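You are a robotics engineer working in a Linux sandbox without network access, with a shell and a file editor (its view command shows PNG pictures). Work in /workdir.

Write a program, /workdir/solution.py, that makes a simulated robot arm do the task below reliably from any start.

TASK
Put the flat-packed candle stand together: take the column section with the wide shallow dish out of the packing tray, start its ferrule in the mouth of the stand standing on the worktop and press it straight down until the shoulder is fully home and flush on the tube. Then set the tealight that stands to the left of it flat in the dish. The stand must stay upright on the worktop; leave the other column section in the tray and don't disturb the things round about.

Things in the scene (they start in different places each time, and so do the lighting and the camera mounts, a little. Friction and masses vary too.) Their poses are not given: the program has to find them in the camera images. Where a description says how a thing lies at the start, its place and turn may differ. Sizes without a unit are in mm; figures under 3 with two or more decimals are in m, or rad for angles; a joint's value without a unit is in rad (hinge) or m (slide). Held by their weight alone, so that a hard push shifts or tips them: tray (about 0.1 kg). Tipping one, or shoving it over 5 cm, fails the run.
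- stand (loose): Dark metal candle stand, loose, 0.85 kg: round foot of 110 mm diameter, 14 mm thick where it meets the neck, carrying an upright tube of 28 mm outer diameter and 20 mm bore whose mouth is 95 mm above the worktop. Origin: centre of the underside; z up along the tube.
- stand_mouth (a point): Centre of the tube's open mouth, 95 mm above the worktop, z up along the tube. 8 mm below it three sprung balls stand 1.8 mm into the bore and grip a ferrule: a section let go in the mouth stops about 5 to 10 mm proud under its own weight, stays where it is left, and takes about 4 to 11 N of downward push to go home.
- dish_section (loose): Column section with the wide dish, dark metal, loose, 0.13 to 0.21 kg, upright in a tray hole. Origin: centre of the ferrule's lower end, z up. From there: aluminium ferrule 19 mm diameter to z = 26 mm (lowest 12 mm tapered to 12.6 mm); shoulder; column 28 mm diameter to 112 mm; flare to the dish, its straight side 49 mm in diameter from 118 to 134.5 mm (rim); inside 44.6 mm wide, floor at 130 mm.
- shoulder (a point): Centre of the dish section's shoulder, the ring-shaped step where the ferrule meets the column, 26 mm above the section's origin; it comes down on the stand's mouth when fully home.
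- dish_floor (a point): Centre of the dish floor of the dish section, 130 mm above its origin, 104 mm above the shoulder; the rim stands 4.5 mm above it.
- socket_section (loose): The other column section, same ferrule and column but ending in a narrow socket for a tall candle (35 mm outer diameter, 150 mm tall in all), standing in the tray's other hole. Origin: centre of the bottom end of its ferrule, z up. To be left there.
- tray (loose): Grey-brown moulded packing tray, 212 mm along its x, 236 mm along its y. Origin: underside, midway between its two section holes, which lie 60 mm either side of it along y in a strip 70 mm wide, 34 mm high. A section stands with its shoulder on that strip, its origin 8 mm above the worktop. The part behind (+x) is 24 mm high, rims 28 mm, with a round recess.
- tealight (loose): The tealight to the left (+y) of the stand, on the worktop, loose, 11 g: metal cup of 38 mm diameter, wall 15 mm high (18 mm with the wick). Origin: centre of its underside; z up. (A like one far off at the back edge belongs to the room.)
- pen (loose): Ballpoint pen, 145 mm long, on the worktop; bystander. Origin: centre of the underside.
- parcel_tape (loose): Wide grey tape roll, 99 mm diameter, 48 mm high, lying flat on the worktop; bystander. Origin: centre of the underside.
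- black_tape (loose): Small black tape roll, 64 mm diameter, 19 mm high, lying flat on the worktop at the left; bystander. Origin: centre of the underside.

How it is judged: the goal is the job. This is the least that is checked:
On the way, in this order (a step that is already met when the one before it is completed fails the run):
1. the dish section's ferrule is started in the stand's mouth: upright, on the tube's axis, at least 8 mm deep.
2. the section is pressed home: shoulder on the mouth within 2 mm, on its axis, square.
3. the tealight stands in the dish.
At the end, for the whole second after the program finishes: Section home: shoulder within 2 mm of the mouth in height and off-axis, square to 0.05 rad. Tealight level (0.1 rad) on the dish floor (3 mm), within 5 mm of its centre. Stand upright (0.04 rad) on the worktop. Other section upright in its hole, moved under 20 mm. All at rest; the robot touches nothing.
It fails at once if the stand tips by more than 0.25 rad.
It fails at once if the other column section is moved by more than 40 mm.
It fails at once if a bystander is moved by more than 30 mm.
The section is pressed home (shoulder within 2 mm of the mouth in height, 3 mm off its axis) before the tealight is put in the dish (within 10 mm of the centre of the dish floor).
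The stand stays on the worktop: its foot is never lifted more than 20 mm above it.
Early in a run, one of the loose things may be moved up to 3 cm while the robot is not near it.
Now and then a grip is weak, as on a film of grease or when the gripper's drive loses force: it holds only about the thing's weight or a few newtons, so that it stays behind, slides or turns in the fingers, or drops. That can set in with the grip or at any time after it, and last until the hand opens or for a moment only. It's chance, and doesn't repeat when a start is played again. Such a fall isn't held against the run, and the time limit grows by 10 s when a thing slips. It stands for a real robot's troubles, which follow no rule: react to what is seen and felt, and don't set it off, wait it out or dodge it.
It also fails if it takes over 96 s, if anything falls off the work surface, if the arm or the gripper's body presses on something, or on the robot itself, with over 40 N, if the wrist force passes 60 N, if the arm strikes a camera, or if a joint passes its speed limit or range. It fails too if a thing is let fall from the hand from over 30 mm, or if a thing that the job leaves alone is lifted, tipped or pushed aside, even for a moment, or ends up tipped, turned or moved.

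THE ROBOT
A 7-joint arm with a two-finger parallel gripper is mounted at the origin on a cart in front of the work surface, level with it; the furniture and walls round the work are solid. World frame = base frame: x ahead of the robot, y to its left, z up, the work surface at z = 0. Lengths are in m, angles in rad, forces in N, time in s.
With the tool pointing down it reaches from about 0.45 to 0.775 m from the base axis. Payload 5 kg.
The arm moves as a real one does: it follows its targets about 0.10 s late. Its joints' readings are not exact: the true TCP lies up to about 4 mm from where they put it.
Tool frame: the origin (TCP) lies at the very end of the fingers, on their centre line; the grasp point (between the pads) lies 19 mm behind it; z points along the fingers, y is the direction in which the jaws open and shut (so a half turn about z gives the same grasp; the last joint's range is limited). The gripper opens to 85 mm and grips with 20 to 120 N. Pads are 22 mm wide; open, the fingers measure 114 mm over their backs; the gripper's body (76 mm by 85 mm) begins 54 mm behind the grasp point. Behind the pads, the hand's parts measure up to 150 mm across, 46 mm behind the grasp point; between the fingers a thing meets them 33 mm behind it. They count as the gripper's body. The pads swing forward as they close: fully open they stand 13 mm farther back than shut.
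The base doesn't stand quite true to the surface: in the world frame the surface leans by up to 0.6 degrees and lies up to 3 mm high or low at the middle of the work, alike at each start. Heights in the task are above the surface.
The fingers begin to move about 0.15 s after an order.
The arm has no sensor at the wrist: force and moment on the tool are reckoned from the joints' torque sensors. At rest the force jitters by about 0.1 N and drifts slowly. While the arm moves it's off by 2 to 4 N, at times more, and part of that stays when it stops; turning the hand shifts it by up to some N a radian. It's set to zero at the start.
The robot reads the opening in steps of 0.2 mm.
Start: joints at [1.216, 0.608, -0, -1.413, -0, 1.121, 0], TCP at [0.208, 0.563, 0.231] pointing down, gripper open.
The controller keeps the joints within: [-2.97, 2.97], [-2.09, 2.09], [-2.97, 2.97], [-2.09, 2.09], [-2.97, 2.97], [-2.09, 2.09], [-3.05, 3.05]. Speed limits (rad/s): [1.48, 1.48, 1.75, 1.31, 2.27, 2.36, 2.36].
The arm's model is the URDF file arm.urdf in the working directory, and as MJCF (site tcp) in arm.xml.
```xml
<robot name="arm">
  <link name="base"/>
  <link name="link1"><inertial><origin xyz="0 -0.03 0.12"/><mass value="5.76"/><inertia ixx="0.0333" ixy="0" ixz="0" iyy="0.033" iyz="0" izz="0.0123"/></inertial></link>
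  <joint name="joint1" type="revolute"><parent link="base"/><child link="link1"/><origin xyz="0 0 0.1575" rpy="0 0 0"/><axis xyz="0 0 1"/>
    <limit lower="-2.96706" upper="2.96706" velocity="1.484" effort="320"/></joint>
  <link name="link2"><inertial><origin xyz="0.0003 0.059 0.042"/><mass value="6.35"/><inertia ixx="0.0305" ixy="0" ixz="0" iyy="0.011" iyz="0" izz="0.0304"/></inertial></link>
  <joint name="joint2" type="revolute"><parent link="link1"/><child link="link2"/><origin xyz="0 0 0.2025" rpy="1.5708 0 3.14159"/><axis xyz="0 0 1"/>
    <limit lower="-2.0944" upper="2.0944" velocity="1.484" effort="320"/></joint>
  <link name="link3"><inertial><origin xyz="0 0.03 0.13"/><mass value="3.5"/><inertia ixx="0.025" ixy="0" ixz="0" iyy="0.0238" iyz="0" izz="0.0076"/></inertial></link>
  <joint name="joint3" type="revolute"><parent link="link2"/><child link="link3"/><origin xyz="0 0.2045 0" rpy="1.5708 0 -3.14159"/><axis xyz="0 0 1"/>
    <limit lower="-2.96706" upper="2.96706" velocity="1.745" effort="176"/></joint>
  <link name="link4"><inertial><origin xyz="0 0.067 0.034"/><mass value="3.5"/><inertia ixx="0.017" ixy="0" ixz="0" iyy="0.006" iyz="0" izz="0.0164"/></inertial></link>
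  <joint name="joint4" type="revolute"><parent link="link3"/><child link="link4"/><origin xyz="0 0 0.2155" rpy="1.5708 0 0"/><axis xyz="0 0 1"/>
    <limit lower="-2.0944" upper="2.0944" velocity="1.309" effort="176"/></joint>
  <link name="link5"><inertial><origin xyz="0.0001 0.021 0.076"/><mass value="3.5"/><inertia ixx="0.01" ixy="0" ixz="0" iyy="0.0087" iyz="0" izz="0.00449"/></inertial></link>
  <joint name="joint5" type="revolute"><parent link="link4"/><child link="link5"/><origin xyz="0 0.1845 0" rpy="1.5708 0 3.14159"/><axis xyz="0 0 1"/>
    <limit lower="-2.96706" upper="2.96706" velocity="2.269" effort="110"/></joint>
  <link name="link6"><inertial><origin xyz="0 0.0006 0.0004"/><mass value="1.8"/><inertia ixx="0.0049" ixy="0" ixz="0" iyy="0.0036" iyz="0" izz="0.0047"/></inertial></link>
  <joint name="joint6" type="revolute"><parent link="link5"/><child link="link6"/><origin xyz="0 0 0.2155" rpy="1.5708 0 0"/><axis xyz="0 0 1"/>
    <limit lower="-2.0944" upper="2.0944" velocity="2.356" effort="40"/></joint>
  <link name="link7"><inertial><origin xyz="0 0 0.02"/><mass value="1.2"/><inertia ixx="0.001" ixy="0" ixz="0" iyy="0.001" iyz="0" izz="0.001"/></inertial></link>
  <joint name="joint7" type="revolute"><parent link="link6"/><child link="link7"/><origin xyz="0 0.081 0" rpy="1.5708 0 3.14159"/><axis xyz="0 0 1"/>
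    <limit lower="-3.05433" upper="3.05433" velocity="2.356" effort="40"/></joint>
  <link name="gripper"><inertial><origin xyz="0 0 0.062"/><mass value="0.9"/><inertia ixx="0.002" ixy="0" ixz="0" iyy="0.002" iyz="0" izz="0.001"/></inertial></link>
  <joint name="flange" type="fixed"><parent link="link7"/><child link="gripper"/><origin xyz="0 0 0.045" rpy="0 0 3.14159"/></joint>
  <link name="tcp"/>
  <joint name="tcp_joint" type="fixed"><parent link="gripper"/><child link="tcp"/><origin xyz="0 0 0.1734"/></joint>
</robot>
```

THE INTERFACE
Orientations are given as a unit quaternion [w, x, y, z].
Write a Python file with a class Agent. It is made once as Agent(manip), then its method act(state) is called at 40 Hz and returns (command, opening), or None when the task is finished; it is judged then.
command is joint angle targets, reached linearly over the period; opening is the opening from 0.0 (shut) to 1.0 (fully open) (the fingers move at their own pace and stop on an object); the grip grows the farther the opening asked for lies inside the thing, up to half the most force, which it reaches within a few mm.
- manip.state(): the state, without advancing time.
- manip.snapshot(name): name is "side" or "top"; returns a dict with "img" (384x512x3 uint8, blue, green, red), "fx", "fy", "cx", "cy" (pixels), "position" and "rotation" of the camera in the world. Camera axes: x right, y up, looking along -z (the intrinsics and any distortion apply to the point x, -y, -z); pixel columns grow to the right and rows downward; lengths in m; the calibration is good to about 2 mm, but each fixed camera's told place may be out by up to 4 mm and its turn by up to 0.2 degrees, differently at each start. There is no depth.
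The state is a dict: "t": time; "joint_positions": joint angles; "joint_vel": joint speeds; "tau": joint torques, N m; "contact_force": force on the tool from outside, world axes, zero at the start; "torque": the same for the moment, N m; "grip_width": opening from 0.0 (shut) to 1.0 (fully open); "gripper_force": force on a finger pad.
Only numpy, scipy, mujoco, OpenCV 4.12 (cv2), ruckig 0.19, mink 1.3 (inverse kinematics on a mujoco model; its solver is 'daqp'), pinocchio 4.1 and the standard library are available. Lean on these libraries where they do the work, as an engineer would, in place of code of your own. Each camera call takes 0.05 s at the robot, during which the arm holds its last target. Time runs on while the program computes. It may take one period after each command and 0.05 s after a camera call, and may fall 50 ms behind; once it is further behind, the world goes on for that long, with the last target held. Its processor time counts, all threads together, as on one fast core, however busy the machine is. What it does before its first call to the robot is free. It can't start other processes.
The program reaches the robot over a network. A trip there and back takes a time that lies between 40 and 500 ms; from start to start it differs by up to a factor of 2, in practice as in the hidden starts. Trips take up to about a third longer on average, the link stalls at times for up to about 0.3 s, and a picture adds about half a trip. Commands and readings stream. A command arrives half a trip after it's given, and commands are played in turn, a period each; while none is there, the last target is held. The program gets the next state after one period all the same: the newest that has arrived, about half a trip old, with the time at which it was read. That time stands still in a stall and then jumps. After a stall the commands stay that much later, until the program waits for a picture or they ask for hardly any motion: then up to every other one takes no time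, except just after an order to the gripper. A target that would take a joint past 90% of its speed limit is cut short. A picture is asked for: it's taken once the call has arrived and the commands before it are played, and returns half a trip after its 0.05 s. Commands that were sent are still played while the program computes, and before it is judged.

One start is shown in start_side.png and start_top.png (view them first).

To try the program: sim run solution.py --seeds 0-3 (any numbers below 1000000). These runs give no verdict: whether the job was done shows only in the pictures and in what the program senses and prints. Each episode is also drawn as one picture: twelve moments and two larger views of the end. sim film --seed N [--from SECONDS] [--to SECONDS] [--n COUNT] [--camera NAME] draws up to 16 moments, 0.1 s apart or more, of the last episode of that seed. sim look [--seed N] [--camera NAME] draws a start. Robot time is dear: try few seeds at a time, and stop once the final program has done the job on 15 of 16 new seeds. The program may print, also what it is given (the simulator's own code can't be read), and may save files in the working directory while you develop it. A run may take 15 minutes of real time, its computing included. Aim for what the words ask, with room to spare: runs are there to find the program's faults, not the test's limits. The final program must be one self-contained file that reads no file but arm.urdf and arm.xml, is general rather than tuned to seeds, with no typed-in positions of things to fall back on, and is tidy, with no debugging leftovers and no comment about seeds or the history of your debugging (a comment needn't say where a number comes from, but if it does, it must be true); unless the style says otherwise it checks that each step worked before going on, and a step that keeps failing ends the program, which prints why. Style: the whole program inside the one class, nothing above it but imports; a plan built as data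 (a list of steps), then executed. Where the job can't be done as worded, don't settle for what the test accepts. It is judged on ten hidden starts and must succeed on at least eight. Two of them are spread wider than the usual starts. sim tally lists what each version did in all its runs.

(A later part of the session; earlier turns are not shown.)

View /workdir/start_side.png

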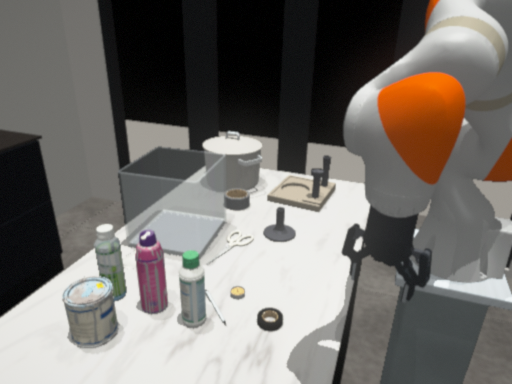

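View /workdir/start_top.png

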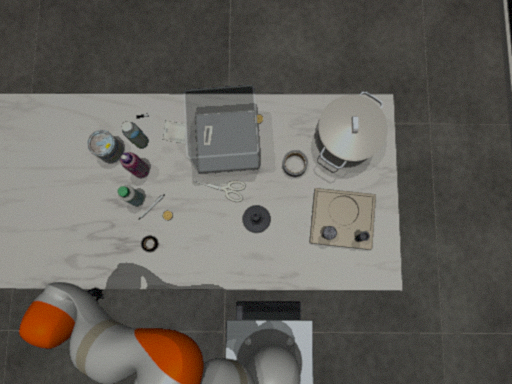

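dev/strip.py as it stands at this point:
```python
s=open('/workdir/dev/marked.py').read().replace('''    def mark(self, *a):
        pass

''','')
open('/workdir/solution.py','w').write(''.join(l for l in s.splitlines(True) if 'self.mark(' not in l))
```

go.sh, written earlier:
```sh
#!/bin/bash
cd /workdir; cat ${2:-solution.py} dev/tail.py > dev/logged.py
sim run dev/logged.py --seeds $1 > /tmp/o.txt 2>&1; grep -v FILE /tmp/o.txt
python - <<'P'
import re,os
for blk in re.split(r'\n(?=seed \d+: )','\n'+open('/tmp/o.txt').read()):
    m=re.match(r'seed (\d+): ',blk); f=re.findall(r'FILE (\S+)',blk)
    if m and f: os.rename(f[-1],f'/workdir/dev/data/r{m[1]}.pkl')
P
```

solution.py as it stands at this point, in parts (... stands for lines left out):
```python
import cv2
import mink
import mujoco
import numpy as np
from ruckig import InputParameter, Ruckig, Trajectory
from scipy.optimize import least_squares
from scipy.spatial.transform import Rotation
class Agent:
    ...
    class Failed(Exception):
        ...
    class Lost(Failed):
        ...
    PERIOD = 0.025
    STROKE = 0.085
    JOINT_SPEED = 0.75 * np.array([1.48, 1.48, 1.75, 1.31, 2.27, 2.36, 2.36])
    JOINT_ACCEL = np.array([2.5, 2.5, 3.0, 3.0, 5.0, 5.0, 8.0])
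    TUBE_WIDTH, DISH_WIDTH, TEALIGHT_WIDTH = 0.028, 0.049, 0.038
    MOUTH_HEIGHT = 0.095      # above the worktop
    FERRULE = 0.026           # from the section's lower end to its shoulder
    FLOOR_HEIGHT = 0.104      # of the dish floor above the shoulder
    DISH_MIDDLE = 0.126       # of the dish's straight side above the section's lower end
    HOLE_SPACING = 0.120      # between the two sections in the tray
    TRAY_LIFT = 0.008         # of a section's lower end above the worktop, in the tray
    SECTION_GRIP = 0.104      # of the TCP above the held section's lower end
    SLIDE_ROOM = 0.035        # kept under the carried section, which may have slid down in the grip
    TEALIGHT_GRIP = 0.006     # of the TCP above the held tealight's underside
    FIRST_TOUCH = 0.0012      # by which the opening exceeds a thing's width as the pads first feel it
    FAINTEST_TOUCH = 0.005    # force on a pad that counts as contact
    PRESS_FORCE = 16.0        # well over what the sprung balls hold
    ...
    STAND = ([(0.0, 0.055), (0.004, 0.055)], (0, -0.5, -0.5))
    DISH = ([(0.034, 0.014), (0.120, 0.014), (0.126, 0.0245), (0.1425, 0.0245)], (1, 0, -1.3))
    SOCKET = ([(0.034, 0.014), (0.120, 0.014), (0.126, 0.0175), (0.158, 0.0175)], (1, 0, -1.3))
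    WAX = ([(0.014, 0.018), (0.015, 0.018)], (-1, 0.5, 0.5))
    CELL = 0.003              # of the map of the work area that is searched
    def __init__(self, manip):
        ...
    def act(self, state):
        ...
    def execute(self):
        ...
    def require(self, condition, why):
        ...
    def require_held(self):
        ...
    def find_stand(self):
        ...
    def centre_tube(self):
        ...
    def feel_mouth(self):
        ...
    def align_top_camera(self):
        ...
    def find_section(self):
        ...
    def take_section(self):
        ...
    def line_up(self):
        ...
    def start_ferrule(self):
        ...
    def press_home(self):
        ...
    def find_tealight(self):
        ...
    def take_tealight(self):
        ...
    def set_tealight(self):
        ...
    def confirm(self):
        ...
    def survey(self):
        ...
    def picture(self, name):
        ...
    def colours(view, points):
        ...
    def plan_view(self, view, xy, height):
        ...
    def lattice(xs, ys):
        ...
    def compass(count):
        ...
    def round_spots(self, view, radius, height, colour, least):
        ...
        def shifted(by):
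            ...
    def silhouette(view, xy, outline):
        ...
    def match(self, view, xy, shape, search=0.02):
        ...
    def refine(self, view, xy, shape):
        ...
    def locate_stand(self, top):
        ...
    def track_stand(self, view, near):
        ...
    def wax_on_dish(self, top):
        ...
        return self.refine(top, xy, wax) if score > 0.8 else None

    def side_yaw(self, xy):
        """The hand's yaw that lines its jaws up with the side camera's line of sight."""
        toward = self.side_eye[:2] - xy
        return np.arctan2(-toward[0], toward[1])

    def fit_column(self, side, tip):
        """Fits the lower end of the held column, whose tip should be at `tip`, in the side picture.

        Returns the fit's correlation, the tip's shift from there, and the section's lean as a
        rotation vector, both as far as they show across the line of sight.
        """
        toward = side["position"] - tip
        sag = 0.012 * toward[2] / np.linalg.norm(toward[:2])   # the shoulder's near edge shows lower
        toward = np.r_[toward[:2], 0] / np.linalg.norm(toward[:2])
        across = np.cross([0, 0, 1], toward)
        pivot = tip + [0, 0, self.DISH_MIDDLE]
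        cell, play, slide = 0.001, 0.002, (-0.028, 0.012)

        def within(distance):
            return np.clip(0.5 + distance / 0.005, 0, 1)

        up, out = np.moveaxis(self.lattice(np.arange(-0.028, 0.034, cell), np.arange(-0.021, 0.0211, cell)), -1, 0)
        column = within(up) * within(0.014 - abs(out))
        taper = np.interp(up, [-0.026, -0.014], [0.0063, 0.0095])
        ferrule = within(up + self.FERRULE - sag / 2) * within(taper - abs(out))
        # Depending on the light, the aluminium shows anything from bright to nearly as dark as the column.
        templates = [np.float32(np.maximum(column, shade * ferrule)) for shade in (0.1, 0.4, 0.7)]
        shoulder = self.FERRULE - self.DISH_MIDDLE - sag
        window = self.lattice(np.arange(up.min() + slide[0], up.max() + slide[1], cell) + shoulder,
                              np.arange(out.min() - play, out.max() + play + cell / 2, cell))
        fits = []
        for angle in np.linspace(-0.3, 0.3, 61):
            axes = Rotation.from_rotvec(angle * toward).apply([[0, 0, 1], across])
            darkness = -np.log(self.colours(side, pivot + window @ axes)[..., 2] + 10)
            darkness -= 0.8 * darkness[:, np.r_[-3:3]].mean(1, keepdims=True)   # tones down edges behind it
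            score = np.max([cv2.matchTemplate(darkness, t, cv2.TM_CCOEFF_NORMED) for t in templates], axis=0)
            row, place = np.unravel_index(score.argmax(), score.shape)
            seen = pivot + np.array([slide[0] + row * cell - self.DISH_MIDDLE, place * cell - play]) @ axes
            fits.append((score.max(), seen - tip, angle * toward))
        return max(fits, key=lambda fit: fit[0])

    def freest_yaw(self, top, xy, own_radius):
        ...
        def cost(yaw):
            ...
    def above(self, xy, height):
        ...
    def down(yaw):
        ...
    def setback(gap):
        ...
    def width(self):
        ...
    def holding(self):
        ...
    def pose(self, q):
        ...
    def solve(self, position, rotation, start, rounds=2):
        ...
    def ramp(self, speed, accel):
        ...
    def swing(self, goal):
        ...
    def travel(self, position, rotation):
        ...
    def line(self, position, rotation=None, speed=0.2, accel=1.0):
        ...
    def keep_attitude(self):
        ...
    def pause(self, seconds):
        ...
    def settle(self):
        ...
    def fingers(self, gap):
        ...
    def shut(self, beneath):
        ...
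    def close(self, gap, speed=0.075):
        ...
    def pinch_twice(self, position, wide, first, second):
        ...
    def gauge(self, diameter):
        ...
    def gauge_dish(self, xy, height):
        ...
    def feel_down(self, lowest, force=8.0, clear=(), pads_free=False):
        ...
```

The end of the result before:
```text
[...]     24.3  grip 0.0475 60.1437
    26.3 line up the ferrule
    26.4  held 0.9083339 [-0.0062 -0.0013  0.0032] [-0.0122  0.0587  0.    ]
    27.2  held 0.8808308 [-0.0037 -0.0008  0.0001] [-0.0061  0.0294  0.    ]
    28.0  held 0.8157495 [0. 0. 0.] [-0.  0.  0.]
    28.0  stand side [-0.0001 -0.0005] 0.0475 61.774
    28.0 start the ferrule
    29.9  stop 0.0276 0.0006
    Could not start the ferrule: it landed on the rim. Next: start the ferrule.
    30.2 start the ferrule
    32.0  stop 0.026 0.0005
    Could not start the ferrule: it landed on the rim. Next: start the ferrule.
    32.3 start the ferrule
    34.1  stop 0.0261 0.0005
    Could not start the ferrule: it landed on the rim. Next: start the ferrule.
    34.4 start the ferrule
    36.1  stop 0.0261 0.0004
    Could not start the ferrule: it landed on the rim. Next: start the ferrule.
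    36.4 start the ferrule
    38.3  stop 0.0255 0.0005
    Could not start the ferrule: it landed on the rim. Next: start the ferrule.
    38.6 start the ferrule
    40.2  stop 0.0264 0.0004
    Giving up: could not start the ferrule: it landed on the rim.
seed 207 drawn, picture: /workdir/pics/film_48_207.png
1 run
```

```bash
cd /workdir && cat dev/lib.py | head -40; ls dev dev/data; python - <<'E'
import sys; sys.path.insert(0,'dev')
import pickle, cv2, numpy as np
f=open('dev/data/r207.pkl','rb'); pics=[]
try:
    while True:
        r=pickle.load(f)
        if r[0]=='pic': pics.append(r)
except EOFError: pass
print([(round(p[1],1),p[2]) for p in pics])
s=[p for p in pics if p[2]=='side']
print(s[0][3]['position'])
out=[cv2.resize(p[3]['img'][110:250,270:350],None,fx=4,fy=4,interpolation=cv2.INTER_CUBIC) for p in [s[0]]+s[-3:]]
cv2.imwrite('dev/v.png',np.hstack(out))
E
```

View /workdir/dev/v.png

```text
import pickle,numpy as np,cv2,mujoco
m=mujoco.MjModel.from_xml_path('/workdir/arm.xml'); d=mujoco.MjData(m)
def fk(q):
    d.qpos[:]=q; mujoco.mj_kinematics(m,d); return d.site_xpos[0].copy()
def load(s):
    f=open(f'/workdir/dev/data/r{s}.pkl','rb'); R=[]
    while True:
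        try: R.append(pickle.load(f))
        except Exception: return R
def table(s,t0,t1,step=1):
    np.set_printoptions(precision=1,suppress=True,linewidth=200); n=0
    for r in load(s):
        if r[0]=='mark' and t0<=r[1]<=t1: print('--',r[2])
        if r[0]=='st' and t0<=r[1]['t']<=t1:
            n+=1
            if n%step==0:
                st=r[1]; print(f"{st['t']:.2f} z {fk(st['joint_positions'])[2]*1e3:.2f} cmd {fk(r[2])[2]*1e3:.2f} F",st['contact_force'],'M',np.round(st['torque']*100),f"w {st['grip_width']*85:.1f}/{r[3]*1e3:.0f} gf {st['gripper_force']:.1f}")
def plot(s,t0=0,t1=200,out='/tmp/p.png'):
    R=load(s); S=[r for r in R if r[0]=='st' and t0<=r[1]['t']<=t1]; t=np.array([r[1]['t'] for r in S])
    F=np.array([r[1]['contact_force'] for r in S]); z=np.array([[fk(r[1]['joint_positions'])[2],fk(r[2])[2]] for r in S])*1e3
    w=np.array([[r[1]['grip_width']*85,r[3]*1e3,r[1]['gripper_force']] for r in S]); M=np.array([r[1]['torque'] for r in S])
    W,H=1800,300; im=np.full((H*4,W,3),255,np.uint8); X=((t-t[0])/(t[-1]-t[0])*(W-60)+50)
    for k,A in enumerate((F,M,z,w)):
        lo,hi=A.min(),A.max()
        for g in np.linspace(lo,hi,7):
            y=int(H*k+H-10-(g-lo)/(hi-lo)*(H-20)); cv2.line(im,(50,y),(W,y),(225,)*3); cv2.putText(im,f'{g:.1f}',(0,y+4),0,.4,(0,0,0))
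        for j in range(A.shape[1]):
            cv2.polylines(im,[np.c_[X,H*k+H-10-(A[:,j]-lo)/(hi-lo)*(H-20)].astype(np.int32)],False,[(0,0,220),(0,150,0),(220,0,0)][j])
    for i,r in enumerate([r for r in R if r[0]=='mark' and t0<=r[1]<=t1]):
        x=int((r[1]-t[0])/(t[-1]-t[0])*(W-60)+50); cv2.line(im,(x,0),(x,4*H),(190,)*3); cv2.putText(im,f'{r[1]:.1f} {r[2]}',(x,12+14*(i%4)),0,.4,(0,0,0))
    cv2.imwrite(out,im)
dev:
byst.py
clut.py
data
film207_first.png
go.sh
held.py
inj.sh
injA.txt
injB.txt
injC.txt
ins.py
lib.py
logged.py
logged_A.py
logged_B.py
logged_C.py
looks
marked.py
pin.py
probe0.py
probe1.py
strip.py
tail.py
v2.py
v3.py
vis.py

dev/data:
r0.pkl
r100.pkl
r101.pkl
r102.pkl
r103.pkl
r104.pkl
r105.pkl
r106.pkl
r107.pkl
r108.pkl
r109.pkl
r11.pkl
r110.pkl
r111.pkl
r112.pkl
r2.pkl
r20.pkl
r207.pkl
r9.pkl
rA.pkl
rB.pkl
rC.pkl
s0.pkl
s11.pkl
s16.pkl
s2.pkl
s20.pkl
s21.pkl
s23.pkl
s9.pkl
[(0.0, 'top'), (0.0, 'side'), (2.6, 'side'), (10.1, 'side'), (16.5, 'top'), (16.5, 'top'), (26.4, 'side'), (27.2, 'side'), (28.0, 'side')]
[0.19431628 1.17849239 0.66066863]
```

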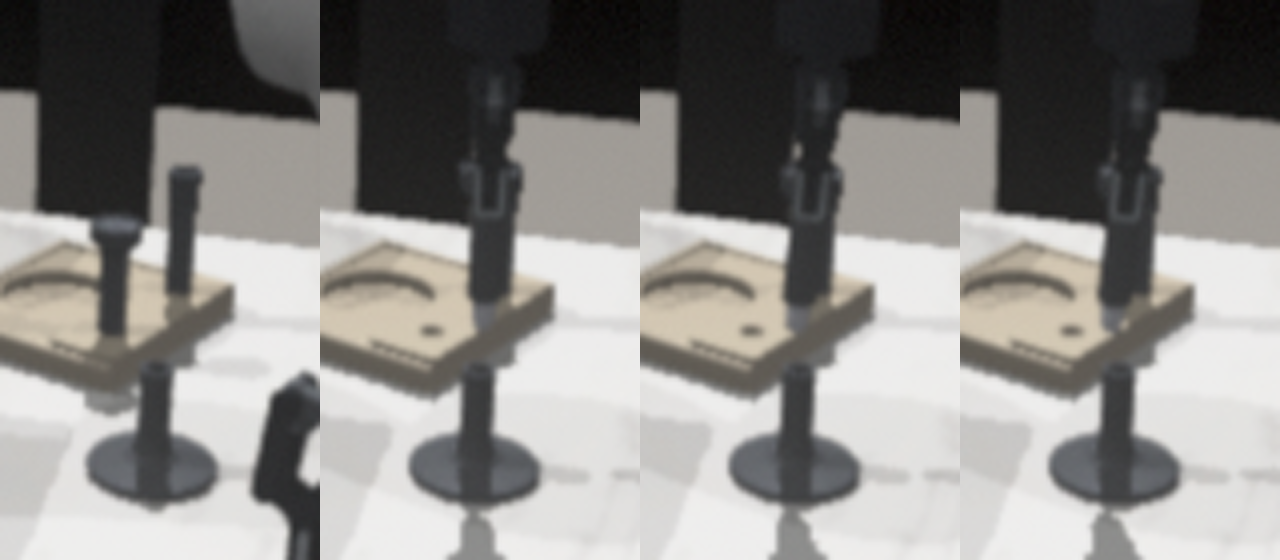

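```bash
cd /workdir && cat > dev/rim.py <<'E'
import sys; sys.path.insert(0,'dev')
from lib import *
np.set_printoptions(precision=1,suppress=True,linewidth=200)
for s in sys.argv[1:]:
    R=load(s); print('seed',s)
    i0=None
    for i,r in enumerate(R):
        if r[0]=='mark' and r[2]=='start the ferrule': i0=i
        if r[0]=='mark' and r[2]==' stop' and i0:
            S=[x[1] for x in R[i0:i+1] if x[0]=='st']
            F=np.array([x['contact_force'] for x in S]); M=np.array([x['torque'] for x in S]); P=np.array([fk(x['joint_positions']) for x in S])
            k=len(S)-1
            while k>0 and F[k,2]>F[-1,2]-14: k-=1
            nxt=[x[1] for x in R[i:i+6] if x[0]=='st'][:1]
            for j,(f,m_) in [(k-3,(F[-1],M[-1])),(k-3,(nxt[0]['contact_force'],nxt[0]['torque']))]:
                dF=f-F[j]; dM=m_-M[j]; h=-0.104
                # M = r x F
                rx=(h*dF[0]-dM[1])/dF[2]; ry=(dM[0]+h*dF[1])/dF[2]
                print(f"  t {r[1]:.1f} tcp",P[-1]*1e3,'dF',dF,'dM(cNm)',dM*100,'contact',(P[-1,:2]+[rx,ry])*1e3)
E
python dev/rim.py 207 B 11; cat dev/injB.txt; python - <<'E'
import sys; sys.path.insert(0,'/workdir/dev')
from lib import *
for s in (207,'B',11):
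    R=load(s); 
    t=[r[1] for r in R if r[0]=='mark' and r[2]==' mouth'][0]
    st=[r for r in R if r[0]=='st' and r[1]['t']<=t][-1]; print(s,'stand',fk(st[2])*1e3)
E
```

```text
seed 207
  t 29.9 tcp [434.6  34.6 195.6] dF [-0.7  0.2  7.1] dM(cNm) [ 5.6  6.5 -2.2] contact [436.3  40.3]
  t 29.9 tcp [434.6  34.6 195.6] dF [-1.4  0.4 16.9] dM(cNm) [11.2 16.  -1.1] contact [434.   38.6]
  t 32.0 tcp [434.9  38.1 195.4] dF [-1.  -0.4 14. ] dM(cNm) [ 2.2 12.4  3.1] contact [433.4  42.4]
  t 32.0 tcp [434.9  38.1 195.4] dF [-1.4 -0.5 16. ] dM(cNm) [ 0.5 15.2  3.9] contact [434.2  41.6]
  t 34.1 tcp [434.9  31.1 195.5] dF [-1.3 -0.4 14.3] dM(cNm) [10.7 27.9  5.5] contact [424.7  41.4]
  t 34.1 tcp [434.9  31.1 195.5] dF [-1.6 -0.4 16.1] dM(cNm) [12.6 31.2  6.4] contact [426.1  41.6]
  t 36.1 tcp [438.5  34.6 195.6] dF [-1.2 -0.4 14.1] dM(cNm) [ 1.1 10.5  4.6] contact [440.1  38.7]
  t 36.1 tcp [438.5  34.6 195.6] dF [-1.7 -0.2 16.1] dM(cNm) [ 3.1 12.9  6.7] contact [441.2  38.1]
  t 38.3 tcp [431.3  34.6 195.1] dF [-1.1  0.8 14.3] dM(cNm) [24.9 34.5 -3.2] contact [414.9  46.1]
  t 38.3 tcp [431.3  34.6 195.1] dF [-1.6  0.8 17. ] dM(cNm) [25.7 39.1 -1.9] contact [418.   44.8]
  t 40.2 tcp [434.8  34.6 195.4] dF [-1.7  0.8 13.9] dM(cNm) [16.3 24.  -0.1] contact [429.9  40.7]
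  t 40.2 tcp [434.8  34.6 195.4] dF [-2.   0.5 16.2] dM(cNm) [14.8 27.1  2.2] contact [430.9  40.4]
seed B
  t 29.7 tcp [480.5  98.8 207.7] dF [ 1.4  0.8 15.1] dM(cNm) [ 13.8 -30.5   5.5] contact [491.4 102.4]
  t 29.7 tcp [480.5  98.8 207.7] dF [ 1.4  0.7 15.5] dM(cNm) [ 14.1 -34.1   2.7] contact [493.  103.3]
  t 31.7 tcp [480.5 102.3 207.7] dF [ 1.2 -0.5 14. ] dM(cNm) [  4.8 -52.8  -8.6] contact [509.2 109.7]
  t 31.7 tcp [480.5 102.3 207.7] dF [ 1.4 -0.6 14.5] dM(cNm) [  7.1 -50.1 -11. ] contact [504.9 111.4]
  t 33.5 tcp [480.3  95.2 208.6] dF [ 0.9 -0.3 14.1] dM(cNm) [  5.9 -68.   -9.6] contact [522.1 101.3]
  t 33.5 tcp [480.3  95.2 208.6] dF [ 1.1  0.1 17.7] dM(cNm) [  4.7 -81.5  -5.6] contact [519.7  97.5]
  t 40.6 tcp [483.8  99.1 183.8] dF [-1.2  3.7 14.4] dM(cNm) [155.   13.5 -14.7] contact [483.1 180.4]
  t 40.6 tcp [483.8  99.1 183.8] dF [-1.2  3.7 15.4] dM(cNm) [156.7  14.3 -15.4] contact [482.6 175.6]
seed 11
  t 30.0 tcp [416.   92.7 168.9] dF [-2.5  1.3 14.8] dM(cNm) [52.  25.5  1.3] contact [415.9 118.8]
  t 30.0 tcp [416.   92.7 168.9] dF [-2.6  1.4 17.9] dM(cNm) [50.2 32.3  1.2] contact [413.1 112.7]


_S=Agent
class Agent(_S):
    def gauge_dish(self,xy,h):
        xy=yield from super().gauge_dish(xy,h)
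        if not hasattr(self,'_a'):
            self._a=self.aim; print('INJECT turned+slid')
            rot=Rotation.from_rotvec(0.13*self.aim.apply([0,1,0]))*self.aim
            self.gap=0.056
            yield from self.line(self.above(xy,self.TRAY_LIFT+self.DISH_MIDDLE)+rot.apply([0,0,0.009]),rot)
        return xy
    def keep_attitude(self):
        if hasattr(self,'_k'): return super().keep_attitude()
        self._k=1
    def take_section(self):
        yield from super().take_section()
        self.tip=np.array([0,0,-self.SECTION_GRIP]); self.attitude=self._a; yield from self.line(self.pose(self.q)[0],self._a)
    def set_tealight(self):
        for i,_ in enumerate(super().set_tealight()):
            if i==52 and not hasattr(self,'_b'): self._b=1; self.gap=0.045; print('INJECT drop')
            yield
207 stand [430.54194668  33.75013982  93.16077919]
B stand [477.58336539  98.07228087  93.28483806]
11 stand [415.8123863   92.56894306  92.6277933 ]
```

```bash
cd /workdir && cat dev/held.py; sed -n 211,275p dev/marked.py
```

```text
import sys,time; sys.path.insert(0,'dev')
from lib import *
src=open('solution.py').read()
class M:
    def state(s): return dict(joint_positions=np.array([1.216,.608,0,-1.413,0,1.121,0]))
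np.set_printoptions(precision=1,suppress=True,linewidth=160)
D=[]
for s in sys.argv[1:]:
    R=load(s); i=[k for k,r in enumerate(R) if r[0]=='mark' and r[2]==' held'][0]
    r=[r for r in R[:i] if r[0]=='pic'][-1]; v=dict(r[3],img=r[3]['img'].astype(np.float32)); p=fk(r[4]); p[2]=.095+.035; D.append((s,v,p))
out={s:'' for s,_,_ in D}
G=[('cv2.matchTemplate(darkness, t,','cv2.matchTemplate(darkness[:, 3:] - darkness[:, :-3], t[:, 3:] - t[:, :-3],')]
RM=[('            score = np.max([cv2','            darkness -= darkness[:, [0,1,2,-3,-2,-1]].mean(1, keepdims=True)*0.8\n            score = np.max([cv2')]
SH=[('0.028, 0.045','0.028, 0.034')]
for name,rep in (('grad',G),('grad short',G+SH),('rowmean short',RM+SH),('grad lin',G+SH+[('-np.log(self.colours(side, pivot + window @ axes)[..., 2] + 10)','-np.sqrt(self.colours(side, pivot + window @ axes)[..., 2])')])):
    t=src
    for a,b in rep: t=t.replace(a,b)
    exec(t); A=Agent(M()); print(name,end=' ');t0=time.time()
    for s,v,p in D:
        a,b,c=A.fit_column(v,p); out[s]+=f'{a:.2f} u{b[0]*1e3:5.1f} z{b[2]*1e3:5.1f} {np.linalg.norm(c):.2f} | '
print((time.time()-t0)/len(D))
for s in out: print(s.rjust(4),out[s])
    def take_section(self):
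        """The section rocks in its hole and would be gripped askew, so its place is gauged first."""
        self.yaw = self.side_yaw(self.stand)
        self.dish = yield from self.gauge_dish(self.dish, self.TRAY_LIFT + self.SECTION_GRIP)
        yield from self.close(self.DISH_WIDTH - 0.008)
        self.mark(" grip", self.width(), self.state["gripper_force"])
        if not self.holding() or abs(self.width() - self.DISH_WIDTH) > 0.004:
            yield from self.fingers(0.07)
            raise self.Failed("the fingers did not close on the dish")
        self.keep_attitude()
        self.attitude = self.aim
        # From the TCP to the ferrule's tip, by way of the dish between the pads.
        self.tip = self.aim.apply([0, 0, self.SECTION_GRIP - self.DISH_MIDDLE]) - [0, 0, self.DISH_MIDDLE]

        way = self.stand - self.dish
        nearest = self.dish + way * np.clip((self.socket - self.dish) @ way / (way @ way), 0, 1)
        obstacle = self.SOCKET[0][-1][0] if np.linalg.norm(self.socket - nearest) < 0.075 else self.MOUTH_HEIGHT
        height = obstacle + self.SECTION_GRIP + self.SLIDE_ROOM
        yield from self.line(self.above(self.dish, height))
        self.require_held()
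        yield from self.line(self.above(self.stand, height), speed=0.3)

    def line_up(self):
        """Looks from the side whether the section has slid or turned in the grip, and makes up for it.

        A correction stands only if the next look bears it out; if not, what was fitted was
        something behind the section.
        """
        tip, attitude, error = self.tip, self.aim, np.inf
        self.tip_known = False
        for _ in range(4):
            target = np.r_[self.stand, self.mouth + self.SLIDE_ROOM]
            yield from self.line(target - tip, attitude)
            side = self.picture("side")
            self.require_held()
            score, shift, lean = self.fit_column(side, target - [0, 0, self.level])
            self.mark(" held", score, shift, lean)
            if score < 0.8 or np.linalg.norm(shift) > 0.7 * error:
                break
            if np.linalg.norm(shift[:2]) < 0.0035 and abs(shift[2]) < 0.007:
                self.tip, self.attitude, self.tip_known = tip, attitude, True
                break
            righting = Rotation.from_rotvec(-lean * (np.linalg.norm(lean) > 0.04))
            tip, attitude, error = righting.apply(tip + shift), righting * attitude, np.linalg.norm(shift)
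        seen = self.track_stand(side, self.stand)
        self.mark(" stand side", seen - self.stand, self.width(), self.state["gripper_force"])
        if np.linalg.norm(seen - self.stand) > 0.006:
            self.stand = seen

    def start_ferrule(self):
        """Lowers the ferrule into the mouth as far as it goes, trying round about after a miss."""
        aside = 0.0035 * np.array([(0, 0), (0, 1), (0, -1), (1, 0), (-1, 0)][self.misses % 5])
        room = 0.01 if self.tip_known else self.SLIDE_ROOM
        yield from self.line(np.r_[self.stand + aside, self.mouth + room] - self.tip, self.attitude)
        entry = self.mouth - self.tip[2]
        clear = [(entry - 0.019, entry - 0.004)] + [(entry + 0.002, np.inf)] * self.tip_known
        lowest = min(entry, self.mouth + self.SECTION_GRIP) - self.FERRULE - 0.006
        stop = yield from self.feel_down(lowest, self.PRESS_FORCE, clear)
        self.mark(" stop", stop and stop - entry + self.FERRULE, self.give)
        # The rim stops it dead, whereas the shoulder comes home only after the sprung balls have given.
        if stop is not None and stop > entry - 0.012 and self.give < 0.004:
            self.misses += 1
            self.tip[2], self.tip_known = self.mouth - stop, True
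            yield from self.line(self.pose(self.q)[0] + [0, 0, 0.008])
            raise self.Failed("it landed on the rim")
```

```bash
cd /workdir && cat > dev/behind.py <<'E'
import sys; sys.path.insert(0,'dev')
from lib import *
exec(open('solution.py').read())
class M:
    def state(s): return dict(joint_positions=np.array([1.216,.608,0,-1.413,0,1.121,0]))
np.set_printoptions(precision=1,suppress=True,linewidth=160)
A=Agent(M()); rows=[];ims=[]
for s in sys.argv[1:]:
    R=load(s)
    try: i=[k for k,r in enumerate(R) if r[0]=='mark' and r[2]==' held'][0]
    except IndexError: continue
    r=[r for r in R[:i] if r[0]=='pic'][-1]; v=dict(r[3],img=r[3]['img'].astype(np.float32)); p=fk(r[4]); p[2]=.095+.035
    tp=[r for r in R[:i] if r[0]=='pic' and r[2]=='top'][-1]; top=dict(tp[3],img=tp[3]['img'].astype(np.float32))
    def sv():
        return top
        yield
    A.survey=sv
    for _ in A.find_section(): pass
    eye=v['position'][:2]; sight=p[:2]-eye; ac=np.array([-sight[1],sight[0]])/np.linalg.norm(sight)
    b=(A.socket-eye)@ac*np.linalg.norm(sight)/np.linalg.norm(A.socket-eye)
    sc,sh,le=A.fit_column(v,p)
    q=(p+[0,0,.04]-v['position'])@v['axes']; u=int(v['cx']-v['fx']*q[0]/q[2]); w=int(v['cy']+v['fy']*q[1]/q[2])
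    im=cv2.resize(r[3]['img'][w-35:w+35,u-30:u+30],None,fx=4,fy=4,interpolation=cv2.INTER_CUBIC); cv2.putText(im,f'{s} {b*1e3:.0f}',(2,20),0,.7,(0,255,255),2)
    rows.append((b,f'{s:>4} stand {p[:2]*1e3} behind {b*1e3:6.0f} score {sc:.2f} shift {sh*1e3}',im))
rows.sort(key=lambda r:r[0])
for r in rows: print(r[1])
ims=[r[2] for r in rows]; ims+=[ims[0]*0]*(-len(ims)%6)
cv2.imwrite('dev/v.png',np.vstack([np.hstack(ims[i:i+6]) for i in range(0,len(ims),6)]))
E
python dev/behind.py 0 9 11 20 100 101 102 103 104 105 106 107 108 109 110 111 112 207
```

View /workdir/dev/v.png

```text
 110 stand [661.9 -60.9] behind   -277 score 0.81 shift [-3.3 -1.2  1. ]
  20 stand [599.7 -49.5] behind   -220 score 0.94 shift [-3.1 -1.   1. ]
   9 stand [548.7  60.9] behind   -199 score 0.93 shift [-0.5 -0.2 -1. ]
 109 stand [596.  -11.1] behind   -172 score 0.93 shift [-0.7 -0.2 -0. ]
 107 stand [530.4 -20.6] behind   -146 score 0.91 shift [1.  0.3 1. ]
 108 stand [441.6 -36. ] behind   -109 score 0.95 shift [-0.7 -0.1  1. ]
 100 stand [468.4  42.1] behind   -102 score 0.94 shift [-0.4 -0.1  3. ]
 112 stand [528.1  23.2] behind   -100 score 0.94 shift [-1.7 -0.5 -1. ]
 111 stand [455.8  59.7] behind    -99 score 0.95 shift [1.2 0.3 2. ]
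   0 stand [550.3 -47.6] behind    -83 score 0.91 shift [-0.7 -0.2 -4. ]
 101 stand [473.9  33.7] behind    -72 score 0.93 shift [-1.6 -0.3  6. ]
 105 stand [477.6  98.1] behind    -64 score 0.92 shift [1.5 0.4 0. ]
  11 stand [415.8  92.6] behind    -58 score 0.96 shift [1.  0.2 0. ]
 103 stand [492.9 112.1] behind    -49 score 0.95 shift [0.7 0.2 1. ]
 106 stand [473.1  10.6] behind    -44 score 0.94 shift [-0.8 -0.2  3. ]
 104 stand [490.1  18.4] behind    -22 score 0.89 shift [-27.4  -6.2 -25.4]
 207 stand [430.7  33.8] behind    -11 score 0.91 shift [-6.2 -1.3  3.2]
 102 stand [434.1  41.6] behind     21 score 0.82 shift [ 2.   0.4 -2. ]
```

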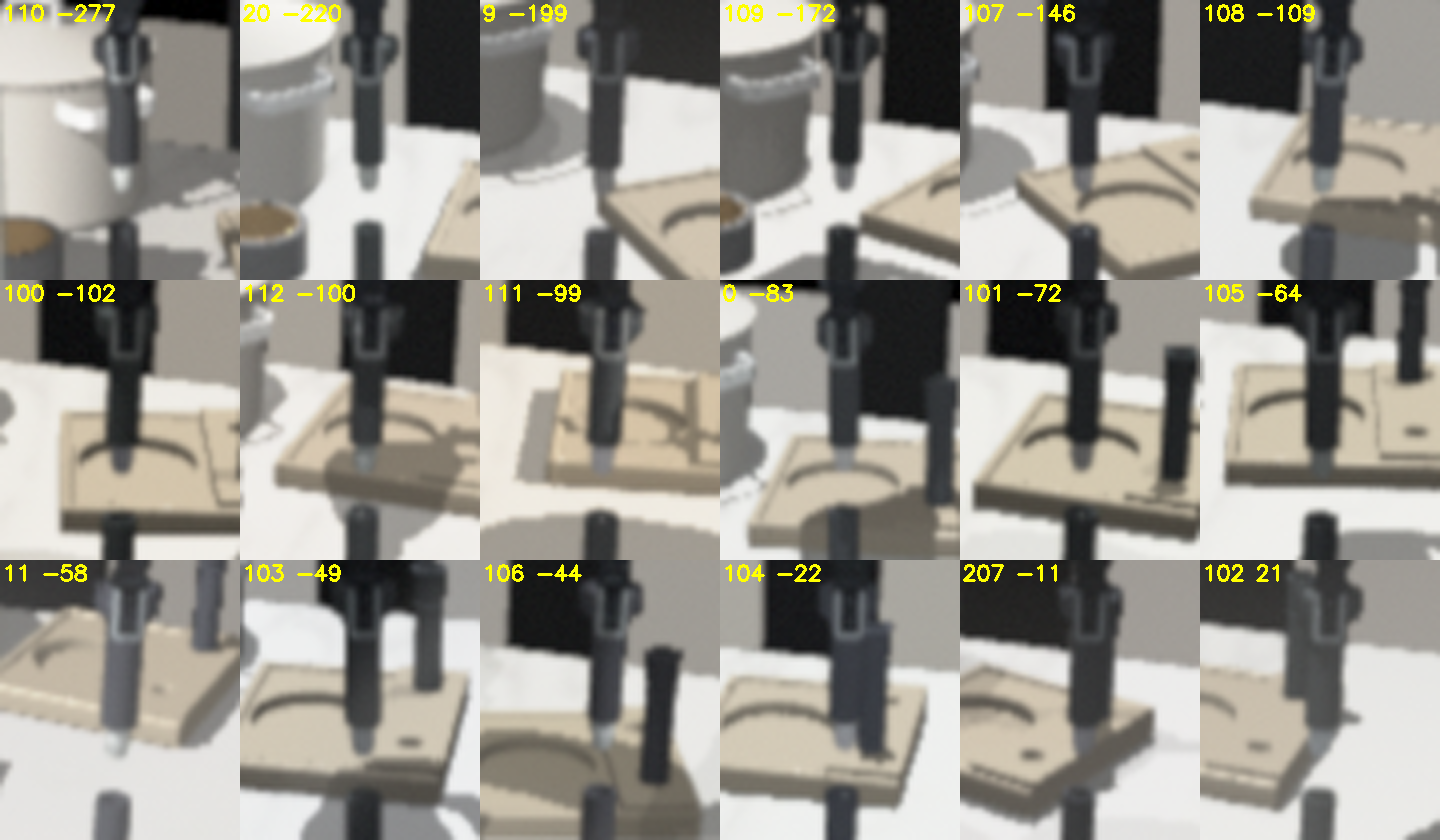

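```bash
cd /workdir && python - <<'E'
p='dev/marked.py'
s=open(p).read()
def rep(a,b):
    global s
    assert s.count(a)==1,a
    s=s.replace(a,b)
rep('''        way = self.stand - self.dish
''','''        goal = self.clear_view()
        way = goal - self.dish
''')
rep('''        yield from self.line(self.above(self.stand, height), speed=0.3)

    def line_up''','''        yield from self.line(self.above(goal, height), speed=0.3)

    def line_up''')
rep('''        self.tip_known = False
        for _ in range(4):
            target = np.r_[self.stand, self.mouth + self.SLIDE_ROOM]
''','''        target = np.r_[self.clear_view(), self.mouth + self.SLIDE_ROOM]
        self.tip_known = False
        for _ in range(4):
''')
rep('''            self.stand = seen

    def start_ferrule''','''            self.stand = seen
        yield from self.line(np.r_[self.stand, target[2]] - self.tip, self.attitude)

    def start_ferrule''')
rep('''    def fit_column(self''','''    def clear_view(self):
        """A place at or just beyond the stand where the side camera won't see the other section behind."""
        clearance = 0.055
        sight, socket = self.stand - self.side_eye[:2], self.socket - self.side_eye[:2]
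        outward = np.array([-sight[1], sight[0]]) / np.linalg.norm(sight)
        offset = socket @ outward * np.linalg.norm(sight) / np.linalg.norm(socket)
        return self.stand + outward * (offset + clearance) if abs(offset) < clearance else self.stand

    def fit_column(self''')
open(p,'w').write(s)
E
python dev/strip.py; awk 'length>120' solution.py; dev/go.sh 207 dev/marked.py
```

```text
seed 207: ran (67.33 s, 0.31 s of it while the program computed)
  peaks (forces smoothed over 0.04 s; joint_speed as a share of its limit): {'wrist_N': 31.12, 'joint_speed': 0.75}
  printed:
    0.0 find the stand
    0.0  stand [0.4277 0.0316] [-0.005  -0.0098] 0.0737
    0.0 centre the tube
    2.6  moved [ 0.0002 -0.0005]
    4.5  pinch 0.0268 57.8948
    5.7  gauge [ 0.0004 -0.0003] 15.1945
    8.2  pinch 0.0268 58.2151
    9.6 feel the mouth
    14.3  mouth 0.0928 {'top': array([ 0.0059, -0.0004,  0.    ]), 'side': array([ 0.0006, -0.0098,  0.    ])}
    14.3 align the top camera
    16.5  stand seen [ 0.0008 -0.0004]
    16.5 find the section
    16.5  dish [ 0.5158 -0.1505] [ 0.478 -0.264]
    16.5 take the section
    20.9  gauge [-0.0006 -0.0001] 4.4054
    23.4  gauge [ 0.0001 -0.0004] 10.8487
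    24.2  grip 0.0475 60.133
    26.2 line up the ferrule
    26.3  held 0.91570216 [0.    0.    0.003] [-0.  0.  0.]
    26.3  stand side [-0.     -0.0004] 0.0479 37.894
    27.3 start the ferrule
    35.5  stop None 0.0023
    36.0 press the section home
    48.6  floor 0.0001
    48.6 find the tealight
    50.7  stand now [-0.0001 -0.0001]
    50.7  tealight [0.5421 0.2717] 0.4645
    50.7 take the tealight
    55.1  table 0.0002
    58.7  grip 0.0352 36.4281
    58.7 set the tealight in the dish
    63.1  seat 0.0009 36.4926
    63.6 confirm the result
    65.6  final [ 0.0002 -0.0011] [0.     0.0001]
    Done: the shoulder felt +0.1 mm from home, and the tealight is seen 1.1 mm off centre.
seed 207 drawn, picture: /workdir/pics/film_49_207.png
1 run
```

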